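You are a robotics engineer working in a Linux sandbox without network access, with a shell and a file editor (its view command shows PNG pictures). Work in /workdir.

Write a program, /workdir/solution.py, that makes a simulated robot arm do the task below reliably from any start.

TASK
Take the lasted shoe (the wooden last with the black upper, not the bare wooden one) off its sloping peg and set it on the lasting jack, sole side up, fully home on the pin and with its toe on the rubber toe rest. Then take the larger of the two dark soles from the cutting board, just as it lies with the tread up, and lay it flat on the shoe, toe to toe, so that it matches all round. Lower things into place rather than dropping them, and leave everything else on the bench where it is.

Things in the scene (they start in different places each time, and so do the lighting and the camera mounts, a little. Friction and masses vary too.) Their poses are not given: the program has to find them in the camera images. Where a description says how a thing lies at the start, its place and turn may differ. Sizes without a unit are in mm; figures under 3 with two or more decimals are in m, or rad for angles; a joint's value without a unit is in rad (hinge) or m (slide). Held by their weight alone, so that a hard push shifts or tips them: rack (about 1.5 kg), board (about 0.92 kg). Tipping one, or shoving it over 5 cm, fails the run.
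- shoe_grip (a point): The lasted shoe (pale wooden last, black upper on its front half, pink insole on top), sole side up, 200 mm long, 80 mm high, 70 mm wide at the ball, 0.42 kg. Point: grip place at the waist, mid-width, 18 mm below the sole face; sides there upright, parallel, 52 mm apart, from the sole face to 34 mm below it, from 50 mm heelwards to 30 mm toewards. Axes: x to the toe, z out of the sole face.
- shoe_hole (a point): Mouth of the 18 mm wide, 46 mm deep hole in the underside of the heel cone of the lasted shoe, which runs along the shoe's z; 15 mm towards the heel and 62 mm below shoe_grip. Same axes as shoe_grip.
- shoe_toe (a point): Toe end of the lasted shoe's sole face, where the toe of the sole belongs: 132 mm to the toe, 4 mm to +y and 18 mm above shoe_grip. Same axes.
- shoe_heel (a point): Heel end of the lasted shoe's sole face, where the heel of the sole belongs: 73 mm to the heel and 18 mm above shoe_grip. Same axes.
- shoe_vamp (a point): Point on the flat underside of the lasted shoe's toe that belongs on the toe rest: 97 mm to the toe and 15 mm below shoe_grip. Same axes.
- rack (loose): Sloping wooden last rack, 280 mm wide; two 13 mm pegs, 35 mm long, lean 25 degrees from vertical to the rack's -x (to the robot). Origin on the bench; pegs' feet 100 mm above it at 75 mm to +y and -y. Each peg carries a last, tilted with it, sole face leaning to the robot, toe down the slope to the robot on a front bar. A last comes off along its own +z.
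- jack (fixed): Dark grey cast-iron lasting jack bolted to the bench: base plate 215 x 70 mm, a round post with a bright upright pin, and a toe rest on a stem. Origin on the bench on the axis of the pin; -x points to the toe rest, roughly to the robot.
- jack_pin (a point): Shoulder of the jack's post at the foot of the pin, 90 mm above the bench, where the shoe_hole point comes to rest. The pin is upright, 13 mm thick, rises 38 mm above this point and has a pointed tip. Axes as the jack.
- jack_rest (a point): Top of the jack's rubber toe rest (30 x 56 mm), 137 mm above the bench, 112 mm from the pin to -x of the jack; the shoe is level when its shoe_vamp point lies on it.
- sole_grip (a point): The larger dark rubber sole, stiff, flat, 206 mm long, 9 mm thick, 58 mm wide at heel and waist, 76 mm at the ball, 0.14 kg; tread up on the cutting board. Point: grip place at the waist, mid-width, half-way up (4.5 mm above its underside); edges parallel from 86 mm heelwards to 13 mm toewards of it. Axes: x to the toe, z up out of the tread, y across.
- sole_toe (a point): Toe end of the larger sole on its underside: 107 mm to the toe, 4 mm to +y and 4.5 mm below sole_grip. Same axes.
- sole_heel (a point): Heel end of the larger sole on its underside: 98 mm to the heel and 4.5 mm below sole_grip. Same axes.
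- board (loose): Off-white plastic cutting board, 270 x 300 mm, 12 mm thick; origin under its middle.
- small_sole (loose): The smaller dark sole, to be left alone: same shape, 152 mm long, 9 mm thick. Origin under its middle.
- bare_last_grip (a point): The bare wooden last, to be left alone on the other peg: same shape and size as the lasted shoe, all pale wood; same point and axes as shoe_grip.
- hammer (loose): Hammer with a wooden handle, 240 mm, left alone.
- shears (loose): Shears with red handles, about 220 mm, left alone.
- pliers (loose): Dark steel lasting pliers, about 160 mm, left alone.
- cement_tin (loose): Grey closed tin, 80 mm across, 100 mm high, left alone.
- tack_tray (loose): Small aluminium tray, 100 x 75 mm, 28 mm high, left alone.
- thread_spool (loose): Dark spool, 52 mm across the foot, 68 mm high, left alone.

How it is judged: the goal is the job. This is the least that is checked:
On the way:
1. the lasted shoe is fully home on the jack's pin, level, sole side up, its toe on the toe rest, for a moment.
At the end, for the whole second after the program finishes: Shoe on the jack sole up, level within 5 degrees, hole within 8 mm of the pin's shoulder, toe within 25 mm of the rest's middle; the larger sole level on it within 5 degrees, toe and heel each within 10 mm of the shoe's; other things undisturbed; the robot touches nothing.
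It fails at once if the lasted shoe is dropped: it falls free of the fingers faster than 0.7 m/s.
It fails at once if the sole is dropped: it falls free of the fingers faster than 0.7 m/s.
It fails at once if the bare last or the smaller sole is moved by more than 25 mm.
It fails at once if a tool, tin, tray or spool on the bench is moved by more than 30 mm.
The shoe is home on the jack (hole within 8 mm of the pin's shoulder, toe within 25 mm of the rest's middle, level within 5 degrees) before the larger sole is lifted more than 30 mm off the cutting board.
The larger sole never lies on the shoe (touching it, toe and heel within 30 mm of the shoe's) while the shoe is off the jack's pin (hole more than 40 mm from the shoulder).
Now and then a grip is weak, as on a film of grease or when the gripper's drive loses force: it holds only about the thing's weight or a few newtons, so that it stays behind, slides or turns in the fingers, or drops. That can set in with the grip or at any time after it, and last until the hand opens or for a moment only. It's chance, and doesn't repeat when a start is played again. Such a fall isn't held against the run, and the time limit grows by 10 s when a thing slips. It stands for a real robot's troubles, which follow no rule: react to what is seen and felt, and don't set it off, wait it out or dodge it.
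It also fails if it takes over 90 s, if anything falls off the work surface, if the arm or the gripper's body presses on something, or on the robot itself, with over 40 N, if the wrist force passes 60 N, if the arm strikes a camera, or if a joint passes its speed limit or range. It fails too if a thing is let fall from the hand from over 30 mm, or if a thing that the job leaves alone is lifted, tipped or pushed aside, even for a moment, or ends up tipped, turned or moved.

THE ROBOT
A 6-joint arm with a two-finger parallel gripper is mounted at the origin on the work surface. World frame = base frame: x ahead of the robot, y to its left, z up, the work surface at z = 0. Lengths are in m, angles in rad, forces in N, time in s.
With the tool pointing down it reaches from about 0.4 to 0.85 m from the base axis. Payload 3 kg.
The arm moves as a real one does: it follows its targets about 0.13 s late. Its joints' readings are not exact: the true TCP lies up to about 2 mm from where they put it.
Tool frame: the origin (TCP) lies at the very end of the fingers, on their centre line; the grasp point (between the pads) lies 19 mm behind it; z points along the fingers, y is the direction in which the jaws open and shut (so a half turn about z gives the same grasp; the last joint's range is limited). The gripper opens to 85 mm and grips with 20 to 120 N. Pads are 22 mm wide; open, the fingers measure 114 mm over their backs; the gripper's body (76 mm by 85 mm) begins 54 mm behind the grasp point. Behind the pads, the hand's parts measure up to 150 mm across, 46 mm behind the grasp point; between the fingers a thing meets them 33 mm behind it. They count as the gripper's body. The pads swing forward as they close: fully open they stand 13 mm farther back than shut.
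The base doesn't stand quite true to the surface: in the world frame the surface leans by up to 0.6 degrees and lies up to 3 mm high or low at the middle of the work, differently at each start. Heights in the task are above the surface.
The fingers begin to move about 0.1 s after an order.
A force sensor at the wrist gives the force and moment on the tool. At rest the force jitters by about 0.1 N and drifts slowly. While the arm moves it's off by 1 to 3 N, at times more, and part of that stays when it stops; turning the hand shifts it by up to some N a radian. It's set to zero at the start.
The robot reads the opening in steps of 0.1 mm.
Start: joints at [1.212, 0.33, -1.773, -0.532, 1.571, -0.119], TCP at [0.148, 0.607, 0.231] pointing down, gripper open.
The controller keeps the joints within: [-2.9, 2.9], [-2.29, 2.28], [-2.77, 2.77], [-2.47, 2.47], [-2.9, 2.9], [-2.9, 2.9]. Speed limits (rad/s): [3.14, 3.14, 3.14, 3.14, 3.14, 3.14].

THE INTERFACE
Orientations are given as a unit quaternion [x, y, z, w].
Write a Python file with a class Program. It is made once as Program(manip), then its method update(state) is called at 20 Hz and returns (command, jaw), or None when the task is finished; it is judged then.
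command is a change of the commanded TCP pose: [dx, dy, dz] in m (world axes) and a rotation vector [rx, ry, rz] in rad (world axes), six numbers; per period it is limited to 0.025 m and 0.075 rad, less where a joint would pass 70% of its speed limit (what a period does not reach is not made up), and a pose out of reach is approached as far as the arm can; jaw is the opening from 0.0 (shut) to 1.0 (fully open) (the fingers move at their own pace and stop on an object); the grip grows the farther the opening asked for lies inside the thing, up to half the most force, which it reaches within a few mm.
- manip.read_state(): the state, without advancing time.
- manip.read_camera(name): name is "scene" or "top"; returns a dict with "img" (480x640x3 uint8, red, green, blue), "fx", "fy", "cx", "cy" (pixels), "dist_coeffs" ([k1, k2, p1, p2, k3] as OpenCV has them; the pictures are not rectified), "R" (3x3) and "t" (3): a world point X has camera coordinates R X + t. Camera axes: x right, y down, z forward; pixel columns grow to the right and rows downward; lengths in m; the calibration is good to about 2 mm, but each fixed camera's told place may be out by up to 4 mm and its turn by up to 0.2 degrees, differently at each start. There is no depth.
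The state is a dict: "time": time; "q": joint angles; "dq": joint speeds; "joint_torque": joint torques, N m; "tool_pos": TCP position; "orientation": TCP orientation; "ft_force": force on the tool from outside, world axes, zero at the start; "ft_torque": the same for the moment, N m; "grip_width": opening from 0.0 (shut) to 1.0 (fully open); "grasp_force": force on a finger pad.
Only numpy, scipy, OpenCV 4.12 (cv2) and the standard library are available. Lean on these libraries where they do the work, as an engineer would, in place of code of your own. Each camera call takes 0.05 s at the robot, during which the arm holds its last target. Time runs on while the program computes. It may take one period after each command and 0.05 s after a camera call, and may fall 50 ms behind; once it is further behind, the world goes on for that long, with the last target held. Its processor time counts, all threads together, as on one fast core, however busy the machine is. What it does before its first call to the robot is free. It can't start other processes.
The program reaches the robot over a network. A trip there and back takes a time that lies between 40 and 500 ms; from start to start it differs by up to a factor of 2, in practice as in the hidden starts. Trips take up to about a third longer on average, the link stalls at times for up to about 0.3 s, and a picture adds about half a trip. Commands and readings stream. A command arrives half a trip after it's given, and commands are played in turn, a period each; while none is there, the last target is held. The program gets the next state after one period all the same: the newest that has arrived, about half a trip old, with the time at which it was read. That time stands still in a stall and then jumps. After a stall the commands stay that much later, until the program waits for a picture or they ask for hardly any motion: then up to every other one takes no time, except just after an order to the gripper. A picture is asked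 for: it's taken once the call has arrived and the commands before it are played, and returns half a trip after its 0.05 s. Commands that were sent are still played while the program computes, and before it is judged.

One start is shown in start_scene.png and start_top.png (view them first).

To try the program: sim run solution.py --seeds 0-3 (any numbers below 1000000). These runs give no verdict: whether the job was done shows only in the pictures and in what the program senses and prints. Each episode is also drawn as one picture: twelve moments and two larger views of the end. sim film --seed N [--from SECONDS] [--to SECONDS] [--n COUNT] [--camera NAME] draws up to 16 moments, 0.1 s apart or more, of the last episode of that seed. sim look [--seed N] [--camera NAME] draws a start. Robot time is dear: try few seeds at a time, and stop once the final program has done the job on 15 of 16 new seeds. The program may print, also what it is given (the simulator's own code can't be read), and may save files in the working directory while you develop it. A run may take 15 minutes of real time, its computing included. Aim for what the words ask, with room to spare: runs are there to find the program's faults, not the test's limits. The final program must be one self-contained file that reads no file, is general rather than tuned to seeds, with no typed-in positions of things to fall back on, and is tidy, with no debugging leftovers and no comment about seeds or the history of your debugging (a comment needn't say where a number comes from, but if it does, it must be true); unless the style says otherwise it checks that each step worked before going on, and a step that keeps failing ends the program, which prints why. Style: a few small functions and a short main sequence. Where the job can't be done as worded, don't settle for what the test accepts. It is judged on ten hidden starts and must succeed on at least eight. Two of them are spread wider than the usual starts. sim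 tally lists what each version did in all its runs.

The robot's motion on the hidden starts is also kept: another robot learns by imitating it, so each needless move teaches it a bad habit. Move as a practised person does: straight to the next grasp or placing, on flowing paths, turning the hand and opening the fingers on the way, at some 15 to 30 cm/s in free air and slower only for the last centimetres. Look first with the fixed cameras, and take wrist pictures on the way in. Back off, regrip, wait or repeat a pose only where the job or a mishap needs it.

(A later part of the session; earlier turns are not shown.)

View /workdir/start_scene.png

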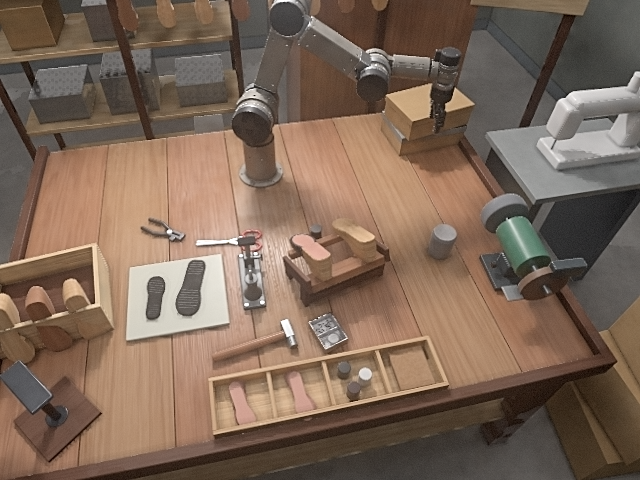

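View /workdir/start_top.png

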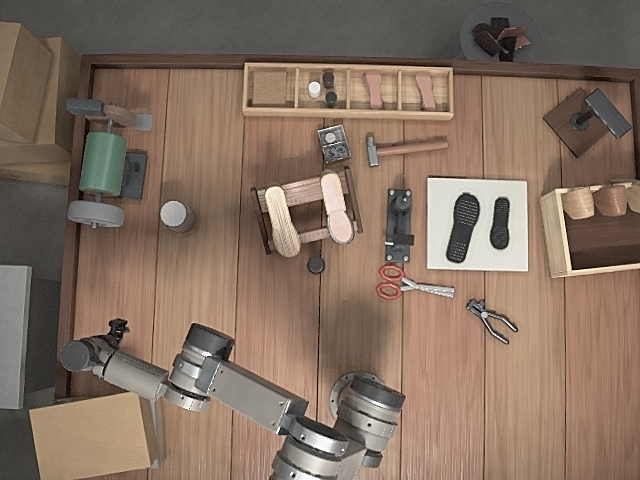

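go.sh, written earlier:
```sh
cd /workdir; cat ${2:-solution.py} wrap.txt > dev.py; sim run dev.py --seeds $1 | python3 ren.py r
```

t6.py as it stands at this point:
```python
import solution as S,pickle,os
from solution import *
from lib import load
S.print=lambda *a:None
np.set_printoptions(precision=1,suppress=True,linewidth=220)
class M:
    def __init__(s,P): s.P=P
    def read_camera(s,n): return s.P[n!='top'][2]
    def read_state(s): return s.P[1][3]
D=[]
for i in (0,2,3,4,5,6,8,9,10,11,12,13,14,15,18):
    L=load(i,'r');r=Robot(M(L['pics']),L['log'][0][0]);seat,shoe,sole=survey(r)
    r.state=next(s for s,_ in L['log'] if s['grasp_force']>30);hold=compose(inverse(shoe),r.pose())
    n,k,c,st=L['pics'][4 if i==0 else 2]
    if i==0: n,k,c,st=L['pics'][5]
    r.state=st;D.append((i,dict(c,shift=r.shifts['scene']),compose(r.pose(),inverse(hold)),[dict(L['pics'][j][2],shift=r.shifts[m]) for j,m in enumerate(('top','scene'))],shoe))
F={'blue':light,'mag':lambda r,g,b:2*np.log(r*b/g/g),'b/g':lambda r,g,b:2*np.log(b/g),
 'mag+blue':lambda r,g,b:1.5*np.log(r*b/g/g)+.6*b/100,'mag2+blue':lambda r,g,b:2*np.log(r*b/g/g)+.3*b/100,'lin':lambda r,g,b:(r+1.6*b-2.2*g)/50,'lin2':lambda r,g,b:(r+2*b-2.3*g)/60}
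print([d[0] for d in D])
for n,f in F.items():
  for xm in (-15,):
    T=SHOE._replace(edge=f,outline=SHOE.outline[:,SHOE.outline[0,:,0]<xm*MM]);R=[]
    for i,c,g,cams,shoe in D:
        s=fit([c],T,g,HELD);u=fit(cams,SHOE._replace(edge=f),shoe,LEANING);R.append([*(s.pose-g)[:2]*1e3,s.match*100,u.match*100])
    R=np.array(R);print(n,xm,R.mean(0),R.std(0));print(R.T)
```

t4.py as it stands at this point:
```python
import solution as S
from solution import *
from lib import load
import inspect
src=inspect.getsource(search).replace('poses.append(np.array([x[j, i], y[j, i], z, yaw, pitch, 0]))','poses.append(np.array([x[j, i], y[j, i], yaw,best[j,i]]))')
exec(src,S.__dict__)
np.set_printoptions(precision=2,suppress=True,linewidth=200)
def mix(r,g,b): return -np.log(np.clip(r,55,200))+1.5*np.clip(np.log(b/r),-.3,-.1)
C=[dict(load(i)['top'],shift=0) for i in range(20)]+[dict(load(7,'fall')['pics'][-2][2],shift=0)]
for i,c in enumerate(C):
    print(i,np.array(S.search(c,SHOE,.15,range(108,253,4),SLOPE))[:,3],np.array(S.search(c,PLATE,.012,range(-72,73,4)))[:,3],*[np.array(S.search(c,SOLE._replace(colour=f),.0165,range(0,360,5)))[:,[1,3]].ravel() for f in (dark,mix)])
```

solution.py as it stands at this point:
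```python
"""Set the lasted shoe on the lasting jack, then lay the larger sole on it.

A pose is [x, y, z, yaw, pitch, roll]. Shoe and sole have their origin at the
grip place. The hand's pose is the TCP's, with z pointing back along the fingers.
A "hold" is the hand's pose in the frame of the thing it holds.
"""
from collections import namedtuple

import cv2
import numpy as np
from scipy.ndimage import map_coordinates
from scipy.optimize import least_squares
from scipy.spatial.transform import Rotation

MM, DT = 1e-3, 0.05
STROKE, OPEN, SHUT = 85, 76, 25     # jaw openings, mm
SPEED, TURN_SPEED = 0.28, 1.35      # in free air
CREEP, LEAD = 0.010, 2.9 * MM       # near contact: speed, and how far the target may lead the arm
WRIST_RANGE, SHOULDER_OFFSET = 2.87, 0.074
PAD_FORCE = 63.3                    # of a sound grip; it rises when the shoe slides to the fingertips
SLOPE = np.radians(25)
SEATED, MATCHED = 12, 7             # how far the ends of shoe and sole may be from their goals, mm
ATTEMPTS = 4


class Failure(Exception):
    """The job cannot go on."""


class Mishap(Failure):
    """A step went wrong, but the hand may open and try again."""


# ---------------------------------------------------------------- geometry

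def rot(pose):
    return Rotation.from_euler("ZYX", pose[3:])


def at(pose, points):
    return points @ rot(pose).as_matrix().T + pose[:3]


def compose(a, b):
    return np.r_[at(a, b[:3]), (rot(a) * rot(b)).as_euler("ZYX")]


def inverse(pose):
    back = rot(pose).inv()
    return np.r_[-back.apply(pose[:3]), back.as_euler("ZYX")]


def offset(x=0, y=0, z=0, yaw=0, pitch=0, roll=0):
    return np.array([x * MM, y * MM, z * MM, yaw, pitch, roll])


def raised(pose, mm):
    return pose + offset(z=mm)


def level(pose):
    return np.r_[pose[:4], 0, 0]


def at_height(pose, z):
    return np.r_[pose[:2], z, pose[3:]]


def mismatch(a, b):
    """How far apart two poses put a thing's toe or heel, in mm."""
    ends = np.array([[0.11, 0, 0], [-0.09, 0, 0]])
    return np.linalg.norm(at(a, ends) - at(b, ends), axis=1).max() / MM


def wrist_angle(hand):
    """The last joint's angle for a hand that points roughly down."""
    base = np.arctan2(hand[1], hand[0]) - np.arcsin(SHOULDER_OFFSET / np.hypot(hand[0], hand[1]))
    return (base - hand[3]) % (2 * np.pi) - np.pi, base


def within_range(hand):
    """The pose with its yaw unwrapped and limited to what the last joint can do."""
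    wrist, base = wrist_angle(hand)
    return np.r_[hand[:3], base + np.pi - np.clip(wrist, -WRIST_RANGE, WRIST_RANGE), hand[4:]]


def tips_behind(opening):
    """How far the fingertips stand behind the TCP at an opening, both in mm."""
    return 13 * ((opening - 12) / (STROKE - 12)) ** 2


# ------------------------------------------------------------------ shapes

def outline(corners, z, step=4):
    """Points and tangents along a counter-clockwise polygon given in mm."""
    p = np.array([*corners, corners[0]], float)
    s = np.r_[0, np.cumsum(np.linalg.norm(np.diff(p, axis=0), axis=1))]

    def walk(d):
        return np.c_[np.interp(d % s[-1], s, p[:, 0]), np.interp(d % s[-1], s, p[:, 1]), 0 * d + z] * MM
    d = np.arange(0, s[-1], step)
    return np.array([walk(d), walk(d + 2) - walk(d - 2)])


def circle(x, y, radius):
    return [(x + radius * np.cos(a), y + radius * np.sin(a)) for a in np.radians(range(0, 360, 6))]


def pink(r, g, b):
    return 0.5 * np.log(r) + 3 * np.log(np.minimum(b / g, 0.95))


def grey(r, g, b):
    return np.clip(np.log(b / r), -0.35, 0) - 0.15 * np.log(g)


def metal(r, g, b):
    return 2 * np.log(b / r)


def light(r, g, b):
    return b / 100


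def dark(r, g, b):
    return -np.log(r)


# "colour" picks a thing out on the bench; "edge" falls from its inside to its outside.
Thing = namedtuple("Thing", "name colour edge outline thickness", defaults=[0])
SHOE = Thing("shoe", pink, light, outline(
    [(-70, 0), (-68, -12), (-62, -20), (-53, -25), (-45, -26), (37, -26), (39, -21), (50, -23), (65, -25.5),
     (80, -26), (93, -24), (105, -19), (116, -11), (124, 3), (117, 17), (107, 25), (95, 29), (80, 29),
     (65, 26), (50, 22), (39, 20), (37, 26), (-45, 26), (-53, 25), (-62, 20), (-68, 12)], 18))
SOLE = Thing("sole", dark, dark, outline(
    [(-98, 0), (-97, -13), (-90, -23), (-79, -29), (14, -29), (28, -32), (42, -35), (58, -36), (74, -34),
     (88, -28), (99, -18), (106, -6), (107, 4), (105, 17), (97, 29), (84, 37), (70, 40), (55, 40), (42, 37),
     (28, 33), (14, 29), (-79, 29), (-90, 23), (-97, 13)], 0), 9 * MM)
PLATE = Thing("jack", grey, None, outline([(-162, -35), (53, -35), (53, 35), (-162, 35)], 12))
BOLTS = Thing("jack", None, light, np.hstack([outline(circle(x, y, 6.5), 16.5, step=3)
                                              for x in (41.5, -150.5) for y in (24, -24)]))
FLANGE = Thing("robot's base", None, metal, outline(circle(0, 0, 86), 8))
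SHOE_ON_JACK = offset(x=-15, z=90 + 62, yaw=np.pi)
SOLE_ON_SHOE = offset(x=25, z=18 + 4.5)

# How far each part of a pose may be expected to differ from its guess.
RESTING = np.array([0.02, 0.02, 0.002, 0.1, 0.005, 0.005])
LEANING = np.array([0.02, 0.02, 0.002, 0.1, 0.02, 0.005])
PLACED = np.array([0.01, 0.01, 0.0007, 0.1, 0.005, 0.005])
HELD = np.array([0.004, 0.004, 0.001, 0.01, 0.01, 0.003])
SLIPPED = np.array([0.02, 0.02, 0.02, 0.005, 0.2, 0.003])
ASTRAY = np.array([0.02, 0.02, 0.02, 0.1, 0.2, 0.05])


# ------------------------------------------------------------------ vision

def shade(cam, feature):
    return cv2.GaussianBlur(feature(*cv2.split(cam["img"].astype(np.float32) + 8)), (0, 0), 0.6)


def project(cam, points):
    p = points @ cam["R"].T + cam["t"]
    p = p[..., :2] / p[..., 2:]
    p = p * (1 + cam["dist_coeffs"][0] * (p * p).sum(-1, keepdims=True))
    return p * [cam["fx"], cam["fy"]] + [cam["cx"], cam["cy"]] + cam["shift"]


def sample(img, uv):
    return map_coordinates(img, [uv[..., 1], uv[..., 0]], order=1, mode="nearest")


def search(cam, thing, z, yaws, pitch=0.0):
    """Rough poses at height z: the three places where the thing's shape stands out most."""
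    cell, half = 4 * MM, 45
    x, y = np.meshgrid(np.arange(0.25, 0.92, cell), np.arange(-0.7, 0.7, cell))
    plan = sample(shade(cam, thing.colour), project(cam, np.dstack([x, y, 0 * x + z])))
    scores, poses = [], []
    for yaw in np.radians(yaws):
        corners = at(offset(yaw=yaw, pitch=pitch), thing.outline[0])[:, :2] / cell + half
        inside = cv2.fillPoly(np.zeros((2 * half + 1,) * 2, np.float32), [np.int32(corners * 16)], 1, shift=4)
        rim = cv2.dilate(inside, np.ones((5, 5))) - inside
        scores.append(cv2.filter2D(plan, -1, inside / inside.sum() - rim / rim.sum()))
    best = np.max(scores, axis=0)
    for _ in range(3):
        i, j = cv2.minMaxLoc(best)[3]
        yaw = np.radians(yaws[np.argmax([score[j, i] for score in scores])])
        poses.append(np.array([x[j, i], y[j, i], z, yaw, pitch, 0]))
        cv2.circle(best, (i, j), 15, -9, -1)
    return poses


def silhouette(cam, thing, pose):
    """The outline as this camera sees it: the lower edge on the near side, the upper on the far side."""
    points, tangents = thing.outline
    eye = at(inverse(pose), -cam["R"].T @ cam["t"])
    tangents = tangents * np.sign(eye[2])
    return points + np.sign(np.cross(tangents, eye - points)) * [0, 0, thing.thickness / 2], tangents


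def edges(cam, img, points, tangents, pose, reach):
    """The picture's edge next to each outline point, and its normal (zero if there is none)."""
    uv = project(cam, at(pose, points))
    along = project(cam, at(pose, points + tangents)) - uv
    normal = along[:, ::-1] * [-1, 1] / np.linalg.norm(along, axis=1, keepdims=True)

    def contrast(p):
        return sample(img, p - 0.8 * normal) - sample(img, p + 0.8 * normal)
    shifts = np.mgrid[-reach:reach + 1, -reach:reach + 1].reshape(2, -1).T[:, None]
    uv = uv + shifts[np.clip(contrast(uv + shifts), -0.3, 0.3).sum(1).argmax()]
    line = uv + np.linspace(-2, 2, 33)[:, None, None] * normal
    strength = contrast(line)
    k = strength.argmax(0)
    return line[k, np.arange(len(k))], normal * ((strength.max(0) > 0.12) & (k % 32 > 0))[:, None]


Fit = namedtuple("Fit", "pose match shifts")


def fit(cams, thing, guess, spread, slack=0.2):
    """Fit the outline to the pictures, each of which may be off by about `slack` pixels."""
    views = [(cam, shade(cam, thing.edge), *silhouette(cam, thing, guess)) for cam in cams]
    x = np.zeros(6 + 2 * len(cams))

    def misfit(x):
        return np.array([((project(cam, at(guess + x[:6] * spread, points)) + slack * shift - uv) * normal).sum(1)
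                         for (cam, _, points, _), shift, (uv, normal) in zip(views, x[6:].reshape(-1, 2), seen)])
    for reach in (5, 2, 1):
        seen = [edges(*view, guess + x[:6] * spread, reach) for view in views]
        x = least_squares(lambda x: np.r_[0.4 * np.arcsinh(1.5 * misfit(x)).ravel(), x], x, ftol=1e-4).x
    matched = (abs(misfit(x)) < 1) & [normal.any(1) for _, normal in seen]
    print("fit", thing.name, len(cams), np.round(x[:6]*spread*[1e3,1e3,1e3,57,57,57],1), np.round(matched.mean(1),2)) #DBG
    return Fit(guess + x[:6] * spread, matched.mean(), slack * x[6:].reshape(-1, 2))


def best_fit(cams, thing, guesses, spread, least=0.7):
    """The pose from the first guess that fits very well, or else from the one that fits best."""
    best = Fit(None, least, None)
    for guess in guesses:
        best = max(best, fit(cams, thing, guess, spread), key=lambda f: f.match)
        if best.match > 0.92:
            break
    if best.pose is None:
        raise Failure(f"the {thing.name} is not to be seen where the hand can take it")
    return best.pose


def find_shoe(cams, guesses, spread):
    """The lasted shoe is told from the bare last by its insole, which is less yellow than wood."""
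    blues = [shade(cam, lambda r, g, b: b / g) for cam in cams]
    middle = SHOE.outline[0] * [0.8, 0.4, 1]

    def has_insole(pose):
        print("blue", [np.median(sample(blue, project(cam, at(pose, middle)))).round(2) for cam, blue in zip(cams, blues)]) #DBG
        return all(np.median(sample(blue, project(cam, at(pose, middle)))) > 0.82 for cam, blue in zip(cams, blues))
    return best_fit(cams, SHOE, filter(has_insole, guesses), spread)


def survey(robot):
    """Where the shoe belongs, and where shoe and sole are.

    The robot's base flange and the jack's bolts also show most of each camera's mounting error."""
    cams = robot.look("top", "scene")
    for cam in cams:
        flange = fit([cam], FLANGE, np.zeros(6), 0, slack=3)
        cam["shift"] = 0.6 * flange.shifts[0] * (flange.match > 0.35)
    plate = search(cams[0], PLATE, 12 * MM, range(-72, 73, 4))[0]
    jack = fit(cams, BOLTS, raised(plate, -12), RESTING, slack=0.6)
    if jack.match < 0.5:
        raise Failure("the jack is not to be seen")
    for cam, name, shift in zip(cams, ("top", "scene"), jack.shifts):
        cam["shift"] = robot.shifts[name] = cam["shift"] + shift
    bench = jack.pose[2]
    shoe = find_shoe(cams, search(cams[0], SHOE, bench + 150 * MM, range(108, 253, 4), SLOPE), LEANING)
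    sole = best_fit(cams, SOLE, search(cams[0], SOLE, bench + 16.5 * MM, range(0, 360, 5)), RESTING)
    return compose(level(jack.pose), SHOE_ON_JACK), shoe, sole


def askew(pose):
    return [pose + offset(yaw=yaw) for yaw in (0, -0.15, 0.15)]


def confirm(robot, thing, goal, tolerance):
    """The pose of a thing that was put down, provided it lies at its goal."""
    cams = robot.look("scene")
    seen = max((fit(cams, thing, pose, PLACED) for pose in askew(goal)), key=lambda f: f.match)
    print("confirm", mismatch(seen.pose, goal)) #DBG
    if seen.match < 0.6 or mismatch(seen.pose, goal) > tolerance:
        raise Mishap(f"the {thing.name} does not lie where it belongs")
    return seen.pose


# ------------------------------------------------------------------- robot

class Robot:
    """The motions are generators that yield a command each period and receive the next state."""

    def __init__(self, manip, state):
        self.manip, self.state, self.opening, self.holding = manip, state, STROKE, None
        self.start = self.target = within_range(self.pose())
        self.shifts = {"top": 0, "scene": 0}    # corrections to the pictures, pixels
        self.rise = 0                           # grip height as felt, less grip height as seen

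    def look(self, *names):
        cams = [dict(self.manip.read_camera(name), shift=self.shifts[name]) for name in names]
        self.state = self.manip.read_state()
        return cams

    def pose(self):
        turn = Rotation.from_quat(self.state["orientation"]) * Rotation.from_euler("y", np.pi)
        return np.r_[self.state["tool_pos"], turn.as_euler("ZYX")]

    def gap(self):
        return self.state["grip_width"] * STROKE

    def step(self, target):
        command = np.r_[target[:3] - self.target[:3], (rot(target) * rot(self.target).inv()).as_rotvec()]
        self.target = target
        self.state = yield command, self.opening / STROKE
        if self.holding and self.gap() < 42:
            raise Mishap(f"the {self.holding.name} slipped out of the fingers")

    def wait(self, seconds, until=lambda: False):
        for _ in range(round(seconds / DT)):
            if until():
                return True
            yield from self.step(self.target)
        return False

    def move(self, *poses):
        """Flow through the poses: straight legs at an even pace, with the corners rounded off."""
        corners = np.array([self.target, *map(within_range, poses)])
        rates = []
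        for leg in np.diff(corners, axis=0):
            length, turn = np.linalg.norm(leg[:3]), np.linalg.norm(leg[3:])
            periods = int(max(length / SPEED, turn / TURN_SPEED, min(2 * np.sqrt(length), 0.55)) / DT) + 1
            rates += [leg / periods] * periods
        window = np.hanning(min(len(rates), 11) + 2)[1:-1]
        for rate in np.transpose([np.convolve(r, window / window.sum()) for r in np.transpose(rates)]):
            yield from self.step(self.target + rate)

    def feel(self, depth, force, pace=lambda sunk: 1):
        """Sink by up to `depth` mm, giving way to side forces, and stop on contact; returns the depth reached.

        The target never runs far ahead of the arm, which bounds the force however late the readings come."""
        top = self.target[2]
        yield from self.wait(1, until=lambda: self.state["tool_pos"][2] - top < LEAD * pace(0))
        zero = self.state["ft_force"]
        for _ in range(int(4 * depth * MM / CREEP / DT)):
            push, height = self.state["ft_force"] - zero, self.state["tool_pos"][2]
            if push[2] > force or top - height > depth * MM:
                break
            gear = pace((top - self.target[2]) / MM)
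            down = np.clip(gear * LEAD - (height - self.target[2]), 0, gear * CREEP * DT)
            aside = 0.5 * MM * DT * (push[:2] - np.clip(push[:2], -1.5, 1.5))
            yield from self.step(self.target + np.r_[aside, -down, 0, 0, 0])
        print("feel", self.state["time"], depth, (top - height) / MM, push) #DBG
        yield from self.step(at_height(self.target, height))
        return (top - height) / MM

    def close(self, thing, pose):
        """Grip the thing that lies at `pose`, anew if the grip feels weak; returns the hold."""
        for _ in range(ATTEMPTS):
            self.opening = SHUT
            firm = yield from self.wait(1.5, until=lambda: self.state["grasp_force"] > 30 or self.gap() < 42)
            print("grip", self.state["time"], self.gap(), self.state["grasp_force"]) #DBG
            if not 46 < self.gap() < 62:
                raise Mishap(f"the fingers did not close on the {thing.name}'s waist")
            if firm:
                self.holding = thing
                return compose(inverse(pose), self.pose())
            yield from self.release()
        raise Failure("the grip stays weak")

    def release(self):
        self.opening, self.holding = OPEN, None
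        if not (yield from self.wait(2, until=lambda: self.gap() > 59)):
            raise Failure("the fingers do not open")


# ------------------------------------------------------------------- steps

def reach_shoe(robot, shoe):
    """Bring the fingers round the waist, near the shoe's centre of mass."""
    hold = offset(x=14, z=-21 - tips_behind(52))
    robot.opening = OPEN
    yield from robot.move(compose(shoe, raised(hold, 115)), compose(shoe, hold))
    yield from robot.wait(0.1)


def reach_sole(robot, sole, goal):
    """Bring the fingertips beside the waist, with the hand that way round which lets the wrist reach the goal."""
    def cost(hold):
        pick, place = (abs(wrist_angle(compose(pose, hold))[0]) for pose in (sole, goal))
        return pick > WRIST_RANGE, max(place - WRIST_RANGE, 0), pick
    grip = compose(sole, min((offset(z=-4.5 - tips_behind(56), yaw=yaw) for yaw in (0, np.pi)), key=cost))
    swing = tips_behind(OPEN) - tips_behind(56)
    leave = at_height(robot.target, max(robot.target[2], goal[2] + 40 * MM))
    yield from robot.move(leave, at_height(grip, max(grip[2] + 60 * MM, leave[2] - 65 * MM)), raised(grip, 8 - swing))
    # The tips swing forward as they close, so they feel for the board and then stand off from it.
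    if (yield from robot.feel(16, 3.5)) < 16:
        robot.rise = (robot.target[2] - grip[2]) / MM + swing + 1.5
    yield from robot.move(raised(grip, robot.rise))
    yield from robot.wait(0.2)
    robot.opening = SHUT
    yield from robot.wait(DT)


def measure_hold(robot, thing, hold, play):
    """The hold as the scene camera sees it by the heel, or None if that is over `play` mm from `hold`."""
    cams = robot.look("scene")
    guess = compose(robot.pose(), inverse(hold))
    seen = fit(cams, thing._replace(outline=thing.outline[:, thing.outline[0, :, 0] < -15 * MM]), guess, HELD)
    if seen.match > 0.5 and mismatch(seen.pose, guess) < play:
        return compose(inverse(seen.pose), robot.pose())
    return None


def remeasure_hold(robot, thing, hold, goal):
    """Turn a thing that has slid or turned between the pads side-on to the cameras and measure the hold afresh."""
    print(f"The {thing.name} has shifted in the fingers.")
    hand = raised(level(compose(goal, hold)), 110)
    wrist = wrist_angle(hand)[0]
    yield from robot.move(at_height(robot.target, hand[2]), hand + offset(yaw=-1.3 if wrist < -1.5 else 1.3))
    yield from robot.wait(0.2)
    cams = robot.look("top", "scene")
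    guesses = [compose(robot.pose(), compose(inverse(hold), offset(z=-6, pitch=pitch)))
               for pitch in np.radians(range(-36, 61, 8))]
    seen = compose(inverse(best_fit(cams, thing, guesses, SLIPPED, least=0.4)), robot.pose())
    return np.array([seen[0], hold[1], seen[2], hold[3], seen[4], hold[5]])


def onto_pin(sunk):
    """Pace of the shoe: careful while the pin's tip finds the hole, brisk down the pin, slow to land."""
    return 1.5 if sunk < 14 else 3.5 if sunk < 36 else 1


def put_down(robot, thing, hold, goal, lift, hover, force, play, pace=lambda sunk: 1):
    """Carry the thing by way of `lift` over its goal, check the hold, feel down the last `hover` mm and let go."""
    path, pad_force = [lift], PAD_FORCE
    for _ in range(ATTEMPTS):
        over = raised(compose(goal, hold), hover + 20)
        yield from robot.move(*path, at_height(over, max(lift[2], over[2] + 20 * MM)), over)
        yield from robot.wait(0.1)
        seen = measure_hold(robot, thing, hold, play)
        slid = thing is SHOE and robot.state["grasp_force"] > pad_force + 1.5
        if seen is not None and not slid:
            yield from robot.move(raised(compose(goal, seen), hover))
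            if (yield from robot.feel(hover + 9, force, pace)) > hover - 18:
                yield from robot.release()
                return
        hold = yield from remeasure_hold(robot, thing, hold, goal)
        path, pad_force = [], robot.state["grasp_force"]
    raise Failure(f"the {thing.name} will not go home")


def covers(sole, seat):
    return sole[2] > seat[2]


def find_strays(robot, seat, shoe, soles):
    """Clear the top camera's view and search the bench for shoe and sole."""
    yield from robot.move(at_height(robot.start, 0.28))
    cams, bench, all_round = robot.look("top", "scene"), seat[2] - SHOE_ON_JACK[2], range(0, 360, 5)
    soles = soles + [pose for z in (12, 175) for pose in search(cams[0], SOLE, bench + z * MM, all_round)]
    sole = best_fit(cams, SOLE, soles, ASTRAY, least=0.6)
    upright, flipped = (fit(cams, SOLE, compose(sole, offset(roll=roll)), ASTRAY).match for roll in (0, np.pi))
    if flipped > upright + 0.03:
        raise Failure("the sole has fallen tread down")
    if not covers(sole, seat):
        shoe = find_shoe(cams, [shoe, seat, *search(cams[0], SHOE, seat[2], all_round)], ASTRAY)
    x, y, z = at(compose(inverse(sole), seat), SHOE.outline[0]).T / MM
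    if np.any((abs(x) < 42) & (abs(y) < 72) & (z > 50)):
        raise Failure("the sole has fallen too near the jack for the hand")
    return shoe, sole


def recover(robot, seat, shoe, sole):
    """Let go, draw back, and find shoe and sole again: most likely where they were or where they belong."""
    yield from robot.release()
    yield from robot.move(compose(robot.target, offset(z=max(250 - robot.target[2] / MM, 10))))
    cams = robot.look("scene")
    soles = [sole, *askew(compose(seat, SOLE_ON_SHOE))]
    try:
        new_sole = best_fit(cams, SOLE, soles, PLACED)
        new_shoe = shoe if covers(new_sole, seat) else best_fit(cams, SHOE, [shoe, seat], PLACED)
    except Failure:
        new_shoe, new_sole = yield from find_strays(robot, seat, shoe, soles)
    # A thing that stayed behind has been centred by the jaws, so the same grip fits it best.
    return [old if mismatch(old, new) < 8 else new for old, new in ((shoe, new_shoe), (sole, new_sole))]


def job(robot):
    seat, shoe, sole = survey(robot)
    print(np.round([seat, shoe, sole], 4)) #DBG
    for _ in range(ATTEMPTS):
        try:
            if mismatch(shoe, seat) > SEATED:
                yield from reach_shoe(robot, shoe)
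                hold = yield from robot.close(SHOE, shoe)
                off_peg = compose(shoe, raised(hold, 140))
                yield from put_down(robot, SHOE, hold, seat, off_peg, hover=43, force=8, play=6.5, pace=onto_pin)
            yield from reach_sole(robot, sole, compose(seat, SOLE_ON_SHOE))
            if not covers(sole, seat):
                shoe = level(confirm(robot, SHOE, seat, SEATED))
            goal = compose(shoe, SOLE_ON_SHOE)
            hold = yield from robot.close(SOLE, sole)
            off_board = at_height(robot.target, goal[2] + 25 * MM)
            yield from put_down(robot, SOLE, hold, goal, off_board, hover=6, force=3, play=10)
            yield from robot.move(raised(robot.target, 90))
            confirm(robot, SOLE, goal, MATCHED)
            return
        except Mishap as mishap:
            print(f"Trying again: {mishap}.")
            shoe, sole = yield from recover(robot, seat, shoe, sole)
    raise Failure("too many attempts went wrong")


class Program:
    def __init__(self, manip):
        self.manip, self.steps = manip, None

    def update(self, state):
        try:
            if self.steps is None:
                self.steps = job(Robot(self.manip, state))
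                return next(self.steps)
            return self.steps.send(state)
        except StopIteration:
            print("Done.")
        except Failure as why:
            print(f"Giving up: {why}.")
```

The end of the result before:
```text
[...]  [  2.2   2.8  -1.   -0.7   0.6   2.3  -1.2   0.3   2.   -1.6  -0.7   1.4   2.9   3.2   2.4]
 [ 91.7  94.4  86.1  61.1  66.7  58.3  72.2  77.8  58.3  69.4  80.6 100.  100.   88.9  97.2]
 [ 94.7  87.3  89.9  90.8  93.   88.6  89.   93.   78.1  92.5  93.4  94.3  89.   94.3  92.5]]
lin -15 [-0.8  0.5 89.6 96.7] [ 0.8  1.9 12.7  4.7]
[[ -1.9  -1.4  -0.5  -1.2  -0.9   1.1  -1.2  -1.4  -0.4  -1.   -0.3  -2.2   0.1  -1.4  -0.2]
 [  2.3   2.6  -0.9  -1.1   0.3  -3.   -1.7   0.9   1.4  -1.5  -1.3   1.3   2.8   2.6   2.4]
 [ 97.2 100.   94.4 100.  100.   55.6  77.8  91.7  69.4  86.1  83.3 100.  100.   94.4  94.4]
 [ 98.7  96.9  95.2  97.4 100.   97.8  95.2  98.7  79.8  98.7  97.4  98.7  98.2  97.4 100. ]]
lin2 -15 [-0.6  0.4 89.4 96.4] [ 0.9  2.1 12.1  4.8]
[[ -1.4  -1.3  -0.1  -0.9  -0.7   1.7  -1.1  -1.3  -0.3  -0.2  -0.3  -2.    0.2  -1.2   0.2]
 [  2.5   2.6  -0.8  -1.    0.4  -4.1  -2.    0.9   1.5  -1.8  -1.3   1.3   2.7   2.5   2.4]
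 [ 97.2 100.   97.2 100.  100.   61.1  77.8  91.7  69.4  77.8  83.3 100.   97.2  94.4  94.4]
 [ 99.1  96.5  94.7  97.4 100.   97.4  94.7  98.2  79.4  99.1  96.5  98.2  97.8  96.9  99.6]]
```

```bash
cd /workdir; python3 - <<'E'
s=open('t6.py').read()
i=s.index("F={");j=s.index("print([d[0]")
s=s[:i]+'''
import inspect
MODE=['max']
def samp(img,uv): return np.stack([sample(img[...,k],uv) for k in range(img.shape[2])],-1)
def red(d): return d.max(-1) if MODE[0]=='max' else np.linalg.norm(d,axis=-1)
S.samp=samp;S.red=red
exec(inspect.getsource(edges).replace('sample(img, p - 0.8 * normal) - sample(img, p + 0.8 * normal)','red(samp(img, p - 0.8 * normal) - samp(img, p + 0.8 * normal))'),S.__dict__)
F={'norm':lambda r,g,b:np.dstack([r,g,b])/150,'normlog':lambda r,g,b:np.log(np.dstack([r,g,b]))*.8,
'max1':lambda r,g,b:np.dstack([b/100,3*np.log(r*b/g/g)]),'max2':lambda r,g,b:np.dstack([(r+1.6*b-2.2*g)/50,3*np.log(r*b/g/g),2*np.log(b/g)]),'max3':lambda r,g,b:np.dstack([(r+1.6*b-2.2*g)/50,-g/150]),'max4':lambda r,g,b:np.dstack([(r+1.3*b-2.1*g)/35])}
'''+s[j:].replace("  for xm","  MODE[0]='max' if n.startswith('max') else 'norm'\n  for xm")
open('t7.py','w').write(s)
E
python3 t7.py
```

```text
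[0, 2, 3, 4, 5, 6, 8, 9, 10, 11, 12, 13, 14, 15, 18]
norm -15 [-0.2  1.  88.  93. ] [ 0.9  1.4 11.3  6.2]
[[ -1.3  -1.    0.8  -0.3  -0.6   1.2  -0.1  -1.3  -0.    1.5   0.2  -1.6   0.6  -1.    0.4]
 [  2.4   2.5  -0.3  -0.8   0.5   1.   -0.9   1.2   1.3  -0.   -1.5   1.5   2.7   2.6   2.2]
 [ 97.2  97.2  83.3 100.   94.4  66.7  77.8  83.3  80.6  63.9  88.9 100.   94.4  94.4  97.2]
 [ 98.2  93.9  93.   97.4  99.6  82.   94.7  97.8  79.8  99.1  94.3  97.8  85.1  95.6  87.3]]
normlog -15 [ 0.1  1.  83.3 88.1] [ 0.9  1.4 11.7  7.8]
[[ -0.8  -0.8   1.4   0.   -0.1   1.4   0.1  -1.    0.1   1.7   0.3  -1.4   0.7  -0.6   1. ]
 [  2.5   2.5  -0.2  -0.8   0.8   1.1  -0.9   1.6   1.2  -0.1  -1.4   1.4   2.9   2.9   1.7]
 [ 91.7  88.9  80.6 100.   83.3  66.7  80.6  63.9  75.   63.9  80.6 100.   94.4  94.4  86.1]
 [ 96.1  89.5  89.   89.5  97.4  76.8  83.8  96.5  70.6  93.4  89.   93.4  76.8  95.2  85.1]]
max1 -15 [-0.4  0.8 86.7 94.2] [ 0.8  1.5 11.2  5.2]
[[ -1.5  -1.    0.8  -0.4  -0.7   1.2  -0.6  -1.4  -0.4   0.    0.1  -1.7   0.5  -1.1   0.4]
 [  2.4   2.6  -0.4  -0.9   0.7   0.5  -1.7   1.1   0.8  -1.   -1.5   1.4   2.8   2.9   2.3]
 [ 97.2  94.4  80.6 100.   80.6  55.6  88.9  86.1  77.8  77.8  86.1 100.   91.7  86.1  97.2]
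 [ 99.6  91.7  89.9  96.5 100.   95.2  94.7  96.9  78.9  96.9  94.7  98.2  89.   92.1  97.8]]
max2 -15 [-0.9  0.7 89.3 95.6] [ 0.7  1.6 10.7  4.7]
[[ -1.9  -1.4  -0.5  -1.2  -1.1   0.6  -1.1  -1.4  -0.5  -1.   -0.3  -2.2   0.1  -1.4  -0.2]
 [  2.3   2.7  -0.9  -1.1   0.4   0.8  -1.3   1.    1.   -1.7  -1.3   1.3   2.8   2.6   2.4]
 [ 97.2  97.2  97.2 100.   77.8  61.1  77.8  88.9  83.3  86.1  83.3 100.  100.   94.4  94.4]
 [ 97.8  93.4  92.1  96.5 100.   97.8  94.3  97.4  79.8  96.1  96.9  97.4  98.2  97.4  98.7]]
max3 -15 [-0.9  0.8 90.4 96.1] [ 0.7  1.5 10.8  4.6]
[[ -1.9  -1.4  -0.5  -1.2  -0.9   0.5  -1.1  -1.4  -0.5  -0.8  -0.3  -2.2   0.1  -1.4  -0.2]
 [  2.3   2.6  -0.9  -1.1   0.3   0.6  -1.3   1.    1.3  -1.   -1.3   1.3   2.8   2.6   2.4]
 [ 97.2 100.   94.4 100.  100.   66.7  75.   88.9  88.9  72.2  83.3 100.  100.   94.4  94.4]
 [ 98.7  96.5  94.7  97.4  99.6  97.4  95.2  98.2  79.4  98.2  96.9  98.2  97.8  96.9  96.9]]
Traceback (most recent call last):
  File "/workdir/t7.py", line 32, in <module>
    s=fit([c],T,g,HELD);u=fit(cams,SHOE._replace(edge=f),shoe,LEANING);R.append([*(s.pose-g)[:2]*1e3,s.match*100,u.match*100])
  File "/workdir/solution.py", line 228, in fit
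    seen = [edges(*view, guess + x[:6] * spread, reach) for view in views]
            ~~~~~^^^^^^^^^^^^^^^^^^^^^^^^^^^^^^^^^^^^^^
  File "<string>", line 10, in edges
  File "<string>", line 8, in contrast
  File "/workdir/t7.py", line 20, in samp
    def samp(img,uv): return np.stack([sample(img[...,k],uv) for k in range(img.shape[2])],-1)
                                                                            ~~~~~~~~~^^^
IndexError: tuple index out of range
```

```bash
cd /workdir; python3 - <<'E'
s=open('solution.py').read()
def rep(a,b):
    global s
    assert s.count(a)==1,(a,s.count(a)); s=s.replace(a,b)
def between(a,b,new):
    global s
    i=s.index(a); j=s.index(b,i); s=s[:i]+new+s[j:]
rep('"edge" falls from its inside to its outside.','one of "edges" falls from its inside to its outside.')
rep('"name colour edge outline','"name colour edges outline')
rep('pink, light, outline','pink, [light], outline');rep('dark, dark, outline','dark, [dark], outline');rep('None, light, np','None, [light], np');rep('None, metal,','None, [metal],');rep('grey, None,','grey, [],')
rep('''                                              for x in (41.5''','''                                                for x in (41.5''')
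rep('def edges(cam, img,','def edges(cam, imgs,')
rep('return sample(img, p - 0.8 * normal) - sample(img, p + 0.8 * normal)','return np.max([sample(img, p - 0.8 * normal) - sample(img, p + 0.8 * normal) for img in imgs], axis=0)')
rep('shade(cam, thing.edge), *sil','[shade(cam, edge) for edge in thing.edges], *sil')
between('def measure_hold(','def remeasure_hold(','''def measure_hold(robot, thing, hold, play):
    """The hold as the scene camera sees it by the heel, or None if the heel is over `play` mm out of place."""
    cams = robot.look("scene")
    guess = compose(robot.pose(), inverse(hold))
    # In the hand's shadow the heel may be darker than what lies behind it.
    heel = thing._replace(edges={dark, *thing.edges}, outline=thing.outline[:, thing.outline[0, :, 0] < -15 * MM])
    seen = fit(cams, heel, guess, HELD)
    if seen.match < 0.35 or mismatch(seen.pose, guess) > play:
        return None
    return compose(inverse(seen.pose), robot.pose()) if seen.match > 0.6 else hold


''')
open('solution.py','w').write(s)
s=open('t6.py').read()
s=s[:s.index("F={")]+'''
T=SHOE._replace(edges=[light,dark],outline=SHOE.outline[:,SHOE.outline[0,:,0]<-15*MM])
for off in (offset(),offset(z=10),offset(z=20),offset(pitch=-.2),offset(pitch=-.4),offset(pitch=.3)):
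    R=[]
    for i,c,g,cams,shoe in D:
        g=compose(g,off);s=fit([c],T,g,HELD);R.append([(s.pose-g)[1]*1e3,mismatch(s.pose,g),s.match*100])
    print(off);print(np.array(R).T)
'''
open('t8.py','w').write(s)
E
python3 t8.py
```

```text
[0. 0. 0. 0. 0. 0.]
[[  2.4   2.5  -0.5  -0.9   0.5   0.8  -0.9   1.1   1.4  -0.8  -1.5   1.4   2.7   2.6   2.3]
 [  3.    2.8   0.7   0.9   0.8   1.4   0.9   1.8   1.4   1.1   1.5   2.3   2.8   2.9   2.4]
 [ 97.2  97.2  94.4 100.   94.4  63.9  69.4  80.6  69.4  61.1  86.1 100.   94.4  94.4  97.2]]
[0. 0. 0. 0. 0. 0.]
[[ -0.1   0.9  -2.2  -2.9  -2.1   0.2  -1.5   0.2   0.5  -1.2  -1.8   0.1   1.6   0.8   1.1]
 [  3.9   5.1   6.8   6.5   5.8   6.5   6.    4.9   5.3   6.8   5.7   4.6   6.5   5.2   6.1]
 [ 97.2  97.2  88.9 100.   94.4  58.3  69.4  83.3  80.6  61.1  86.1 100.   94.4  94.4  88.9]]
[0. 0. 0. 0. 0. 0.]
[[ -2.6  -0.7  -4.5  -5.3  -4.9  -1.8  -2.8  -0.8  -0.6  -0.1  -2.5  -1.3   0.6  -1.    0.8]
 [  9.3   9.9  12.6  13.   12.2   7.6   8.8  10.    9.7   1.9  10.5  10.3  10.4  10.3  10.9]
 [ 97.2  86.1  83.3  80.6  94.4  30.6  41.7  66.7  61.1  50.   75.  100.   55.6  83.3  77.8]]
[ 0.   0.   0.   0.  -0.2  0. ]
[[ 3.7  3.1 -0.3 -1.2  1.4  0.2 -1.1  1.4  1.7 -0.1 -1.9  1.4  3.7  3.3  2.4]
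 [ 8.   8.5  5.2  8.8  6.7  8.2  8.3  7.4  8.3  6.6  6.7  8.6  7.4  9.8  7.4]
 [63.9 63.9 69.4 91.7 66.7 61.1 38.9 38.9 61.1 50.  63.9 63.9 66.7 66.7 69.4]]
[ 0.   0.   0.   0.  -0.4  0. ]
[[ 5.9  4.3  2.   5.   4.8  3.6 -2.1  0.1  0.7 -1.  -0.9  4.   2.3  5.1  3.8]
 [ 6.8  4.4  4.2  6.3  6.8  4.2  3.7  0.2  2.7  2.8  3.5  4.7  3.6  5.4  4. ]
 [58.3 58.3 50.  36.1 50.  25.  36.1 41.7 41.7 36.1 52.8 47.2 63.9 47.2 38.9]]
[0.  0.  0.  0.  0.3 0. ]
[[ 2.   0.3 -2.4 -0.5  2.5 -1.3 -1.4  0.8  1.2  0.2 -2.6  0.4  2.3  0.   1. ]
 [11.8  3.7  6.9  9.1 11.3  1.6  1.4  1.3  1.9  1.3  3.9  6.5  3.   4.   1.2]
 [63.9 47.2 50.  58.3 58.3 38.9 47.2 69.4 44.4 47.2 44.4 52.8 55.6 47.2 47.2]]
```

```bash
cd /workdir; python3 - <<'E'
s=open('solution.py').read()
def rep(a,b):
    global s
    assert s.count(a)==1,(a,s.count(a)); s=s.replace(a,b)
rep('spread, slack=0.2):','spread, slack=0.2, sweep=5):')
rep('for reach in (5, 2, 1)','for reach in (sweep, 2, 1)')
rep('''"""Fit the outline to the pictures, each of which may be off by about `slack` pixels."""''','''"""Fit the outline to the pictures, looking `sweep` pixels around; each may be off by about `slack` pixels."""''')
rep('fit(cams, heel, guess, HELD)','fit(cams, heel, guess, HELD, sweep=12)')
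open('solution.py','w').write(s)
E
sed -i 's/g,HELD)/g,HELD,sweep=12)/' t8.py; python3 t8.py
```

```text
[0. 0. 0. 0. 0. 0.]
[[  2.4   2.5  -0.5  -0.9   0.5   0.8  -0.9   1.1   1.4  -0.7  -1.5   1.4   2.7   2.6   2.3]
 [  3.    2.8   0.7   0.9   0.8   1.4   0.9   1.8   1.4   1.3   1.5   2.3   2.8   2.9   2.4]
 [ 97.2  97.2  94.4 100.   94.4  63.9  69.4  80.6  69.4  61.1  86.1 100.   94.4  94.4  97.2]]
[0. 0. 0. 0. 0. 0.]
[[ -0.1   0.9  -2.2  -2.9  -2.1   0.2  -1.5   0.2   0.5  -1.2  -1.8   0.1   1.6   0.8   1.1]
 [  3.9   5.1   6.8   6.5   5.8   6.5   6.    4.9   5.3   6.5   5.7   4.6   6.5   5.2   6.1]
 [ 97.2  97.2  88.9 100.   94.4  58.3  69.4  83.3  80.6  61.1  86.1 100.   94.4  94.4  88.9]]
[0. 0. 0. 0. 0. 0.]
[[ -2.6  -0.7  -4.5  -5.3  -4.9  -1.8  -2.8  -0.8  -0.6  -0.2  -2.5  -1.3   0.6  -1.    0.8]
 [  9.3   9.9  12.6  13.   12.2   7.6   8.8  10.    9.7   1.9  10.5  10.3  10.4  10.3  10.9]
 [ 97.2  86.1  83.3  80.6  94.4  30.6  41.7  66.7  61.1  50.   75.  100.   55.6  83.3  77.8]]
[ 0.   0.   0.   0.  -0.2  0. ]
[[ 3.7  3.1 -0.3 -1.2  1.4  0.2 -1.1  1.4  1.7 -0.9 -1.9  1.4  3.7  3.3  2.4]
 [ 8.   8.5  5.2  8.8  6.7  8.2  8.3  7.4  8.3  1.5  6.7  8.6  7.4  9.8  7.4]
 [63.9 63.9 69.4 91.7 66.7 61.1 38.9 38.9 61.1 27.8 63.9 63.9 66.7 66.7 69.4]]
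[ 0.   0.   0.   0.  -0.4  0. ]
[[ 5.9  4.3  2.   5.   4.8  2.8 -1.6  0.3  0.8 -1.5 -0.5  4.   2.3  5.2  3.8]
 [ 6.8  4.4  4.2  6.3  6.8  3.5  2.9  0.4  2.6  2.3  3.   4.7  3.6  5.4  4. ]
 [58.3 58.3 50.  33.3 50.  19.4 33.3 41.7 41.7 38.9 63.9 50.  63.9 41.7 38.9]]
[0.  0.  0.  0.  0.3 0. ]
[[ 2.   0.3 -2.4 -0.5  2.5 -0.7 -2.5  0.8  1.3 -0.1 -2.6  0.4  2.5  0.   0.2]
 [11.8  3.7  6.9  9.1 11.3  1.6  2.5  1.3  2.   0.9  3.9  6.5  3.   3.9  2.4]
 [63.9 47.2 50.  58.3 58.3 36.1 36.1 63.9 44.4 36.1 44.4 52.8 58.3 47.2 44.4]]
```

```bash
cd /workdir; sed -i 's/^HELD = np.array(\[0.004, 0.004/HELD = np.array([0.02, 0.006/' solution.py; python3 t8.py; sed -i 's/,sweep=12)/)/' t8.py; python3 t8.py | tail -8
```

```text
[0. 0. 0. 0. 0. 0.]
[[  2.6   2.7  -0.5  -0.9   0.8   1.   -0.9   1.    1.3   1.4  -1.6   1.5   2.8   2.8   2.4]
 [  3.2   3.    0.8   1.1   1.    1.7   1.    2.    1.3  18.3   1.6   2.6   2.9   3.2   2.5]
 [ 94.4  97.2  94.4 100.   97.2  63.9  69.4  77.8  77.8  52.8  88.9 100.   94.4  94.4  97.2]]
[0. 0. 0. 0. 0. 0.]
[[ -0.    1.1  -2.   -2.8  -2.4  -0.1  -1.6  -0.    0.8   2.6  -2.    0.2   1.5   0.9   1.7]
 [  4.4   6.5   8.6   8.2   6.5   8.9   7.8   6.3   7.   40.8   7.3   5.9   8.4   6.7   7.6]
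 [ 94.4  97.2  94.4 100.   94.4  61.1  69.4  77.8  75.   44.4  86.1 100.   94.4  94.4  94.4]]
[0. 0. 0. 0. 0. 0.]
[[ -2.5  -0.5  -3.6  -4.7  -5.3  -0.7  -2.2  -0.8  -0.2   1.5  -2.4  -1.1   0.2  -1.    1.1]
 [ 11.1  14.1  16.6  16.5  13.9  16.2  16.2  14.4  13.6  46.9  14.1  13.8  15.7  14.5  14.2]
 [ 94.4  97.2  94.4 100.   94.4  58.3  63.9  75.   80.6  38.9  88.9 100.   94.4  94.4  91.7]]
[ 0.   0.   0.   0.  -0.2  0. ]
[[  3.    3.   -1.9  -1.7   0.4   0.5  -1.2   2.2   1.8   0.6  -1.7   0.8   4.6   3.3   2.5]
 [ 12.7  14.8  11.1  12.1   9.9  10.6  14.1  15.2  12.   38.6  11.7  14.7  12.8  14.3  11.4]
 [ 80.6  86.1  83.3  88.9  83.3  63.9  72.2  75.   80.6  63.9  83.3 100.   94.4  91.7  94.4]]
[ 0.   0.   0.   0.  -0.4  0. ]
[[ 5.   3.9  0.5 -0.5  2.7  1.  -1.6  3.   2.4  0.7 -1.3  1.   6.2  4.5  2.5]
 [20.9 24.9 14.3 21.5 18.7 20.4 25.4 26.  21.2 21.4 20.9 25.2 22.8 24.8 20.4]
 [75.  80.6 55.6 72.2 58.3 69.4 69.4 69.4 80.6 69.4 72.2 75.  88.9 83.3 88.9]]
[0.  0.  0.  0.  0.3 0. ]
[[ 2.6  2.5  2.9  2.2  4.1 -3.9  5.3 -0.3  0.7  2.5 -0.5  3.9 -0.4  2.9  3.3]
 [16.7 21.2 19.9 17.4 16.  25.6 39.8 22.  21.3 37.6 21.2 19.9 22.9 21.  21.8]
 [91.7 97.2 77.8 61.1 72.2 61.1 75.  83.3 75.  44.4 88.9 94.4 97.2 88.9 94.4]]
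[ 0.   0.   0.   0.  -0.4  0. ]
[[ 6.3  3.9  0.5 -0.5  2.7  1.  -3.   0.4  2.4  0.7 -1.4  1.   6.1  4.5  2.5]
 [ 8.9 25.1 14.3 21.4 18.7 20.4 14.2  0.9 21.2 21.3 20.8 25.1 22.8 24.8 20.4]
 [58.3 75.  55.6 72.2 58.3 69.4 47.2 47.2 80.6 69.4 66.7 75.  88.9 83.3 88.9]]
[0.  0.  0.  0.  0.3 0. ]
[[ 2.6  2.5  2.9  2.2  4.1 -1.3 -1.3 -0.3  1.5  0.2 -0.5  3.9 -0.4  2.9  3.3]
 [16.7 21.1 19.9 17.4 16.  15.2  2.1 21.9  8.9  1.7 21.2 19.9 22.9 21.  21.8]
 [91.7 97.2 77.8 61.1 72.2 41.7 44.4 83.3 55.6 52.8 88.9 94.4 97.2 88.9 94.4]]
```

```bash
cd /workdir; python3 - <<'E'
s=open('solution.py').read()
def rep(a,b):
    global s
    assert s.count(a)==1,(a,s.count(a)); s=s.replace(a,b)
def between(a,b,new):
    global s
    i=s.index(a); j=s.index(b,i); s=s[:i]+new+s[j:]
rep('spread, slack=0.2, sweep=5):','spread, slack=0.2):')
rep('for reach in (sweep, 2, 1)','for reach in (5, 2, 1)')
rep('pictures, looking `sweep` pixels around; each may','pictures, each of which may')
between('    seen = fit(cams, heel','def remeasure_hold(','''    seen = fit(cams, heel, guess, HELD)
    if seen.match < 0.55 or mismatch(seen.pose, guess) > play:
        return None
    return compose(inverse(seen.pose), robot.pose())


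''')
rep('or None if the heel is over `play` mm out of place.','or None if not within `play` mm of `hold`.')
between('    path, pad_force = [lift]','def covers(','''    for attempt in range(ATTEMPTS):
        over = raised(compose(goal, hold), hover + 20)
        path = [lift, at_height(over, max(lift[2], over[2] + 20 * MM)), over]
        yield from robot.move(*path[attempt > 0:])
        yield from robot.wait(0.1)
        seen = measure_hold(robot, thing, hold, play)
        slid = thing is SHOE and robot.state["grasp_force"] > PAD_FORCE + 1.5
        if attempt > 0 or (seen is not None and not slid):
            hold = hold if seen is None else seen
            yield from robot.move(raised(compose(goal, hold), hover))
            if (yield from robot.feel(hover + 9, force, pace)) > hover - 18:
                yield from robot.release()
                return
        hold = yield from remeasure_hold(robot, thing, hold, goal)
    raise Failure(f"the {thing.name} will not go home")


''')
rep('play=6.5','play=5.5');rep('play=10','play=9')
open('solution.py','w').write(s)
E
python3 t8.py | head -4
cat > sum.sh <<'E'
grep -v -e '^ *\[' -e 'fit jack' -e blue -e "robot's" -e printed -e drawn -e 'fit s... 2' -e grip\  | sed 's/peaks (.*limit)//; s/\([0-9]\.[0-9]\)[0-9]\{3,\}/\1/g; s/  */ /g' | awk '/^seed/{printf "\n"} /^ fit/{if(p){next};p=1;printf "%s;",$0;next} {p=0;printf "%s;",$0}'; echo
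E
bash go.sh 100-107 | bash sum.sh; sim tally | tail -2
```

```text
[0. 0. 0. 0. 0. 0.]
[[  2.6   2.7  -0.5  -0.9   0.8   1.   -0.9   1.    1.3  -1.   -1.6   1.5   2.8   2.8   2.4]
 [  3.2   3.    0.8   1.1   1.    1.7   1.    2.    1.3   1.4   1.6   2.6   2.9   3.2   2.5]
 [ 94.4  97.2  94.4 100.   97.2  63.9  69.4  77.8  77.8  61.1  88.9 100.   94.4  94.4  97.2]]

seed 100: ran (39.33 s, 0.66 s of it while the program computed); : {'wrist_N': 36.95, 'joint_speed': 0.47}; fit shoe 1 [-0.7 -0.1 0. 0. 0. -0. ] [0.81]; feel 12.1 52 43.9 [-3.6 2.7 9.3]; feel 17.075 16 9.5 [-2.8 1.9 7.9]; fit shoe 1 [ 1.4 0.3 0. -0.1 -0.1 -0. ] [0.98]; confirm 1.6; fit sole 1 [ 3.1 -0.7 -0. 0. -0. -0. ] [1.]; feel 22.825 15 -2.1 [-3.3 -1.9 18.7]; Trying again: the sole slipped out of the fingers.; fit sole 1 [0. 0. 0. 0. 0. 0.] [0.]; feel 31.2 16 16.2 [ 0.2 -0.1 0.1]; fit sole 1 [-0.2 -0.4 -0. 0. 0. 0. ] [1.]; feel 36.1 15 5.9 [-3.4 0.9 6.1]; fit sole 1 [ 1.1 -0.1 0. 0.8 -0.1 -0. ] [0.92]; confirm 2.1; Done.;
seed 101: ran (27.62 s, 0.72 s of it while the program computed); : {'wrist_N': 21.35, 'joint_speed': 0.51}; fit shoe 1 [-1.2 2.4 0. 0. 0. 0. ] [0.61]; feel 12.175 52 43.6 [-4.6 2.2 10.5]; feel 17.325 16 8.6 [-2.6 1.8 6.1]; fit shoe 1 [ 1.5 -0.8 0. 0.4 -0.1 -0. ] [0.87]; confirm 2.5; fit sole 1 [ 5.3 3.4 -0. 0. -0. 0. ] [1.]; feel 24.475 15 5.6 [-2.1 -0.8 3.8]; fit sole 1 [ 0.9 -0. -0.1 0.4 0.1 0. ] [0.84]; confirm 1.5; Done.;
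seed 102: ran (28.85 s, 0.71 s of it while the program computed); : {'wrist_N': 17.87, 'joint_speed': 0.29}; fit shoe 1 [-2.5 -0.9 0. -0. 0. -0. ] [0.92]; feel 13.4 52 44.9 [-2.0 5.2 9.7]; feel 19.1 16 12.3 [-4.1 2.3 7.9]; fit shoe 1 [ 1.9 -1.4 0.1 -0.4 -0.1 -0. ] [0.98]; confirm 2.8; fit sole 1 [ 0.7 1.3 -0. 0. -0. -0. ] [0.96]; feel 25.3 15 5.3 [-3.0 1.0 6.3]; fit sole 1 [ 1.1 -0.9 -0. 0.5 0. -0. ] [0.92]; confirm 2.2; Done.;
seed 103: ran (40.3 s, 1.13 s of it while the program computed); : {'wrist_N': 25.48, 'joint_speed': 0.41}; fit shoe 1 [-4.9 0.1 0. 0. 0. -0. ] [0.81]; feel 9.5 52 11.0 [-11.1 2.4 8.3]; The shoe has shifted in the fingers.; fit shoe 1 [-0.7 0.7 0. -0. 0. -0. ] [0.92]; feel 19.8 52 45.8 [-2.9 0.4 10.5]; feel 24.6 16 9.4 [-5.2 0.4 8.6]; fit shoe 1 [ 2.5 -0.6 0. 0.2 -0. -0. ] [0.99]; confirm 2.6; Trying again: the sole slipped out of the fingers.; fit sole 1 [ 1.3 1.9 -0. 0.7 -0. -0. ] [1.]; feel 31.5 16 9.4 [-3.7 2.8 8.0]; fit shoe 1 [ 2.5 -0.6 0. 0.2 -0. -0. ] [0.99]; confirm 2.6; fit sole 1 [ 2.8 -0.9 0. 0. 0. -0. ] [0.98]; feel 37.175 15 6.3 [-3.7 0.7 8.9]; fit sole 1 [ 0.8 0.3 0. -0.2 0. 0. ] [0.86]; confirm 1.0; Done.;
seed 104: ran (42.63 s, 1.59 s of it while the program computed); : {'wrist_N': 24.79, 'joint_speed': 0.45}; fit shoe 1 [0.8 1.5 0. 0. 0. 0. ] [0.94]; feel 9.225 52 8.1 [-3.7 0.7 11.7]; The shoe has shifted in the fingers.; fit shoe 1 [-4.5 0.4 0. -0. 0. 0. ] [0.92]; feel 17.4 52 16.6 [-13.2 2.6 11.1]; The shoe has shifted in the fingers.; fit shoe 1 [-2.9 1.4 0. -0. 0. 0. ] [0.81]; feel 28.1 52 43.5 [-3.4 -0.7 9.9]; feel 33.25 16 8.4 [-4.6 1.5 9.5]; fit shoe 1 [ 3.4 -0.6 0. 0.1 -0.1 -0. ] [1.]; confirm 3.4; fit sole 1 [ 0.5 0.7 0. -0. 0. 0. ] [0.82]; feel 39.325 15 5.5 [-2.1 0.6 4.9]; fit sole 1 [ 1.1 0.9 0. -0.9 -0. 0. ] [0.85]; confirm 3.1; Done.;
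seed 105: ran (30.21 s, 1.12 s of it while the program computed); : {'wrist_N': 27.59, 'joint_speed': 0.42}; fit shoe 1 [-11.4 2.5 0. 0. 0. 0. ] [0.97]; The shoe has shifted in the fingers.; fit shoe 1 [-2.5 1.6 0. 0. 0. 0. ] [1.]; feel 16.9 52 41.0 [-2.9 2.5 9.5]; feel 21.5 16 7.6 [-1.9 1.3 5.8]; fit shoe 1 [-0.1 -0.7 0.1 0.1 -0.1 -0. ] [1.]; confirm 1.0; fit sole 1 [-1.5 0.7 0. -0. 0. -0. ] [0.75]; feel 27.0 15 6.4 [-2.6 0.7 4.8]; fit sole 1 [ 1.9 0.8 0. 0. -0.1 0. ] [0.79]; confirm 2.0; Done.;
seed 106: ran (28.01 s, 0.62 s of it while the program computed); : {'wrist_N': 23.75, 'joint_speed': 0.28}; fit shoe 1 [-0.7 -0. 0. -0. 0. -0. ] [1.]; feel 13.4 52 43.2 [-4.1 2.2 8.7]; feel 18.6 16 9.0 [-3.7 2.3 6.7]; fit shoe 1 [ 1.4 -0.6 0. 0.1 -0.1 -0. ] [1.]; confirm 1.5; fit sole 1 [ 1.4 -1.8 -0. -0. -0. 0. ] [1.]; feel 24.625 15 5.5 [-2.3 0.7 5.5]; fit sole 1 [ 0.6 0.6 -0. -0.2 0. 0. ] [0.93]; confirm 1.1; Done.;
seed 107: ran (26.23 s, 0.78 s of it while the program computed); : {'wrist_N': 24.99, 'joint_speed': 0.4}; fit shoe 1 [ 0.5 0.4 0. -0. 0. 0. ] [0.64]; feel 11.6 52 36.9 [-1.9 0.2 8.1]; feel 16.6 16 7.0 [-1.8 0.9 6.0]; fit shoe 1 [ 2.5 2.1 0. -0.5 -0.1 0. ] [0.62]; confirm 4.1; fit sole 1 [ 1.3 0.3 -0. 0. -0. -0. ] [0.98]; feel 23.0 15 7.3 [-2.9 1.0 6.0]; fit sole 1 [ 1.5 1.1 0. 0.8 -0. -0. ] [0.81]; confirm 3.0; Done.;8 run;
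version 13, dev.py: 8 runs, on seeds 100-107; peak wrist force 37 N, highest fall 1 mm, largest shift of a thing to be left alone 2 mm
The program as it stands hasn't run.
```

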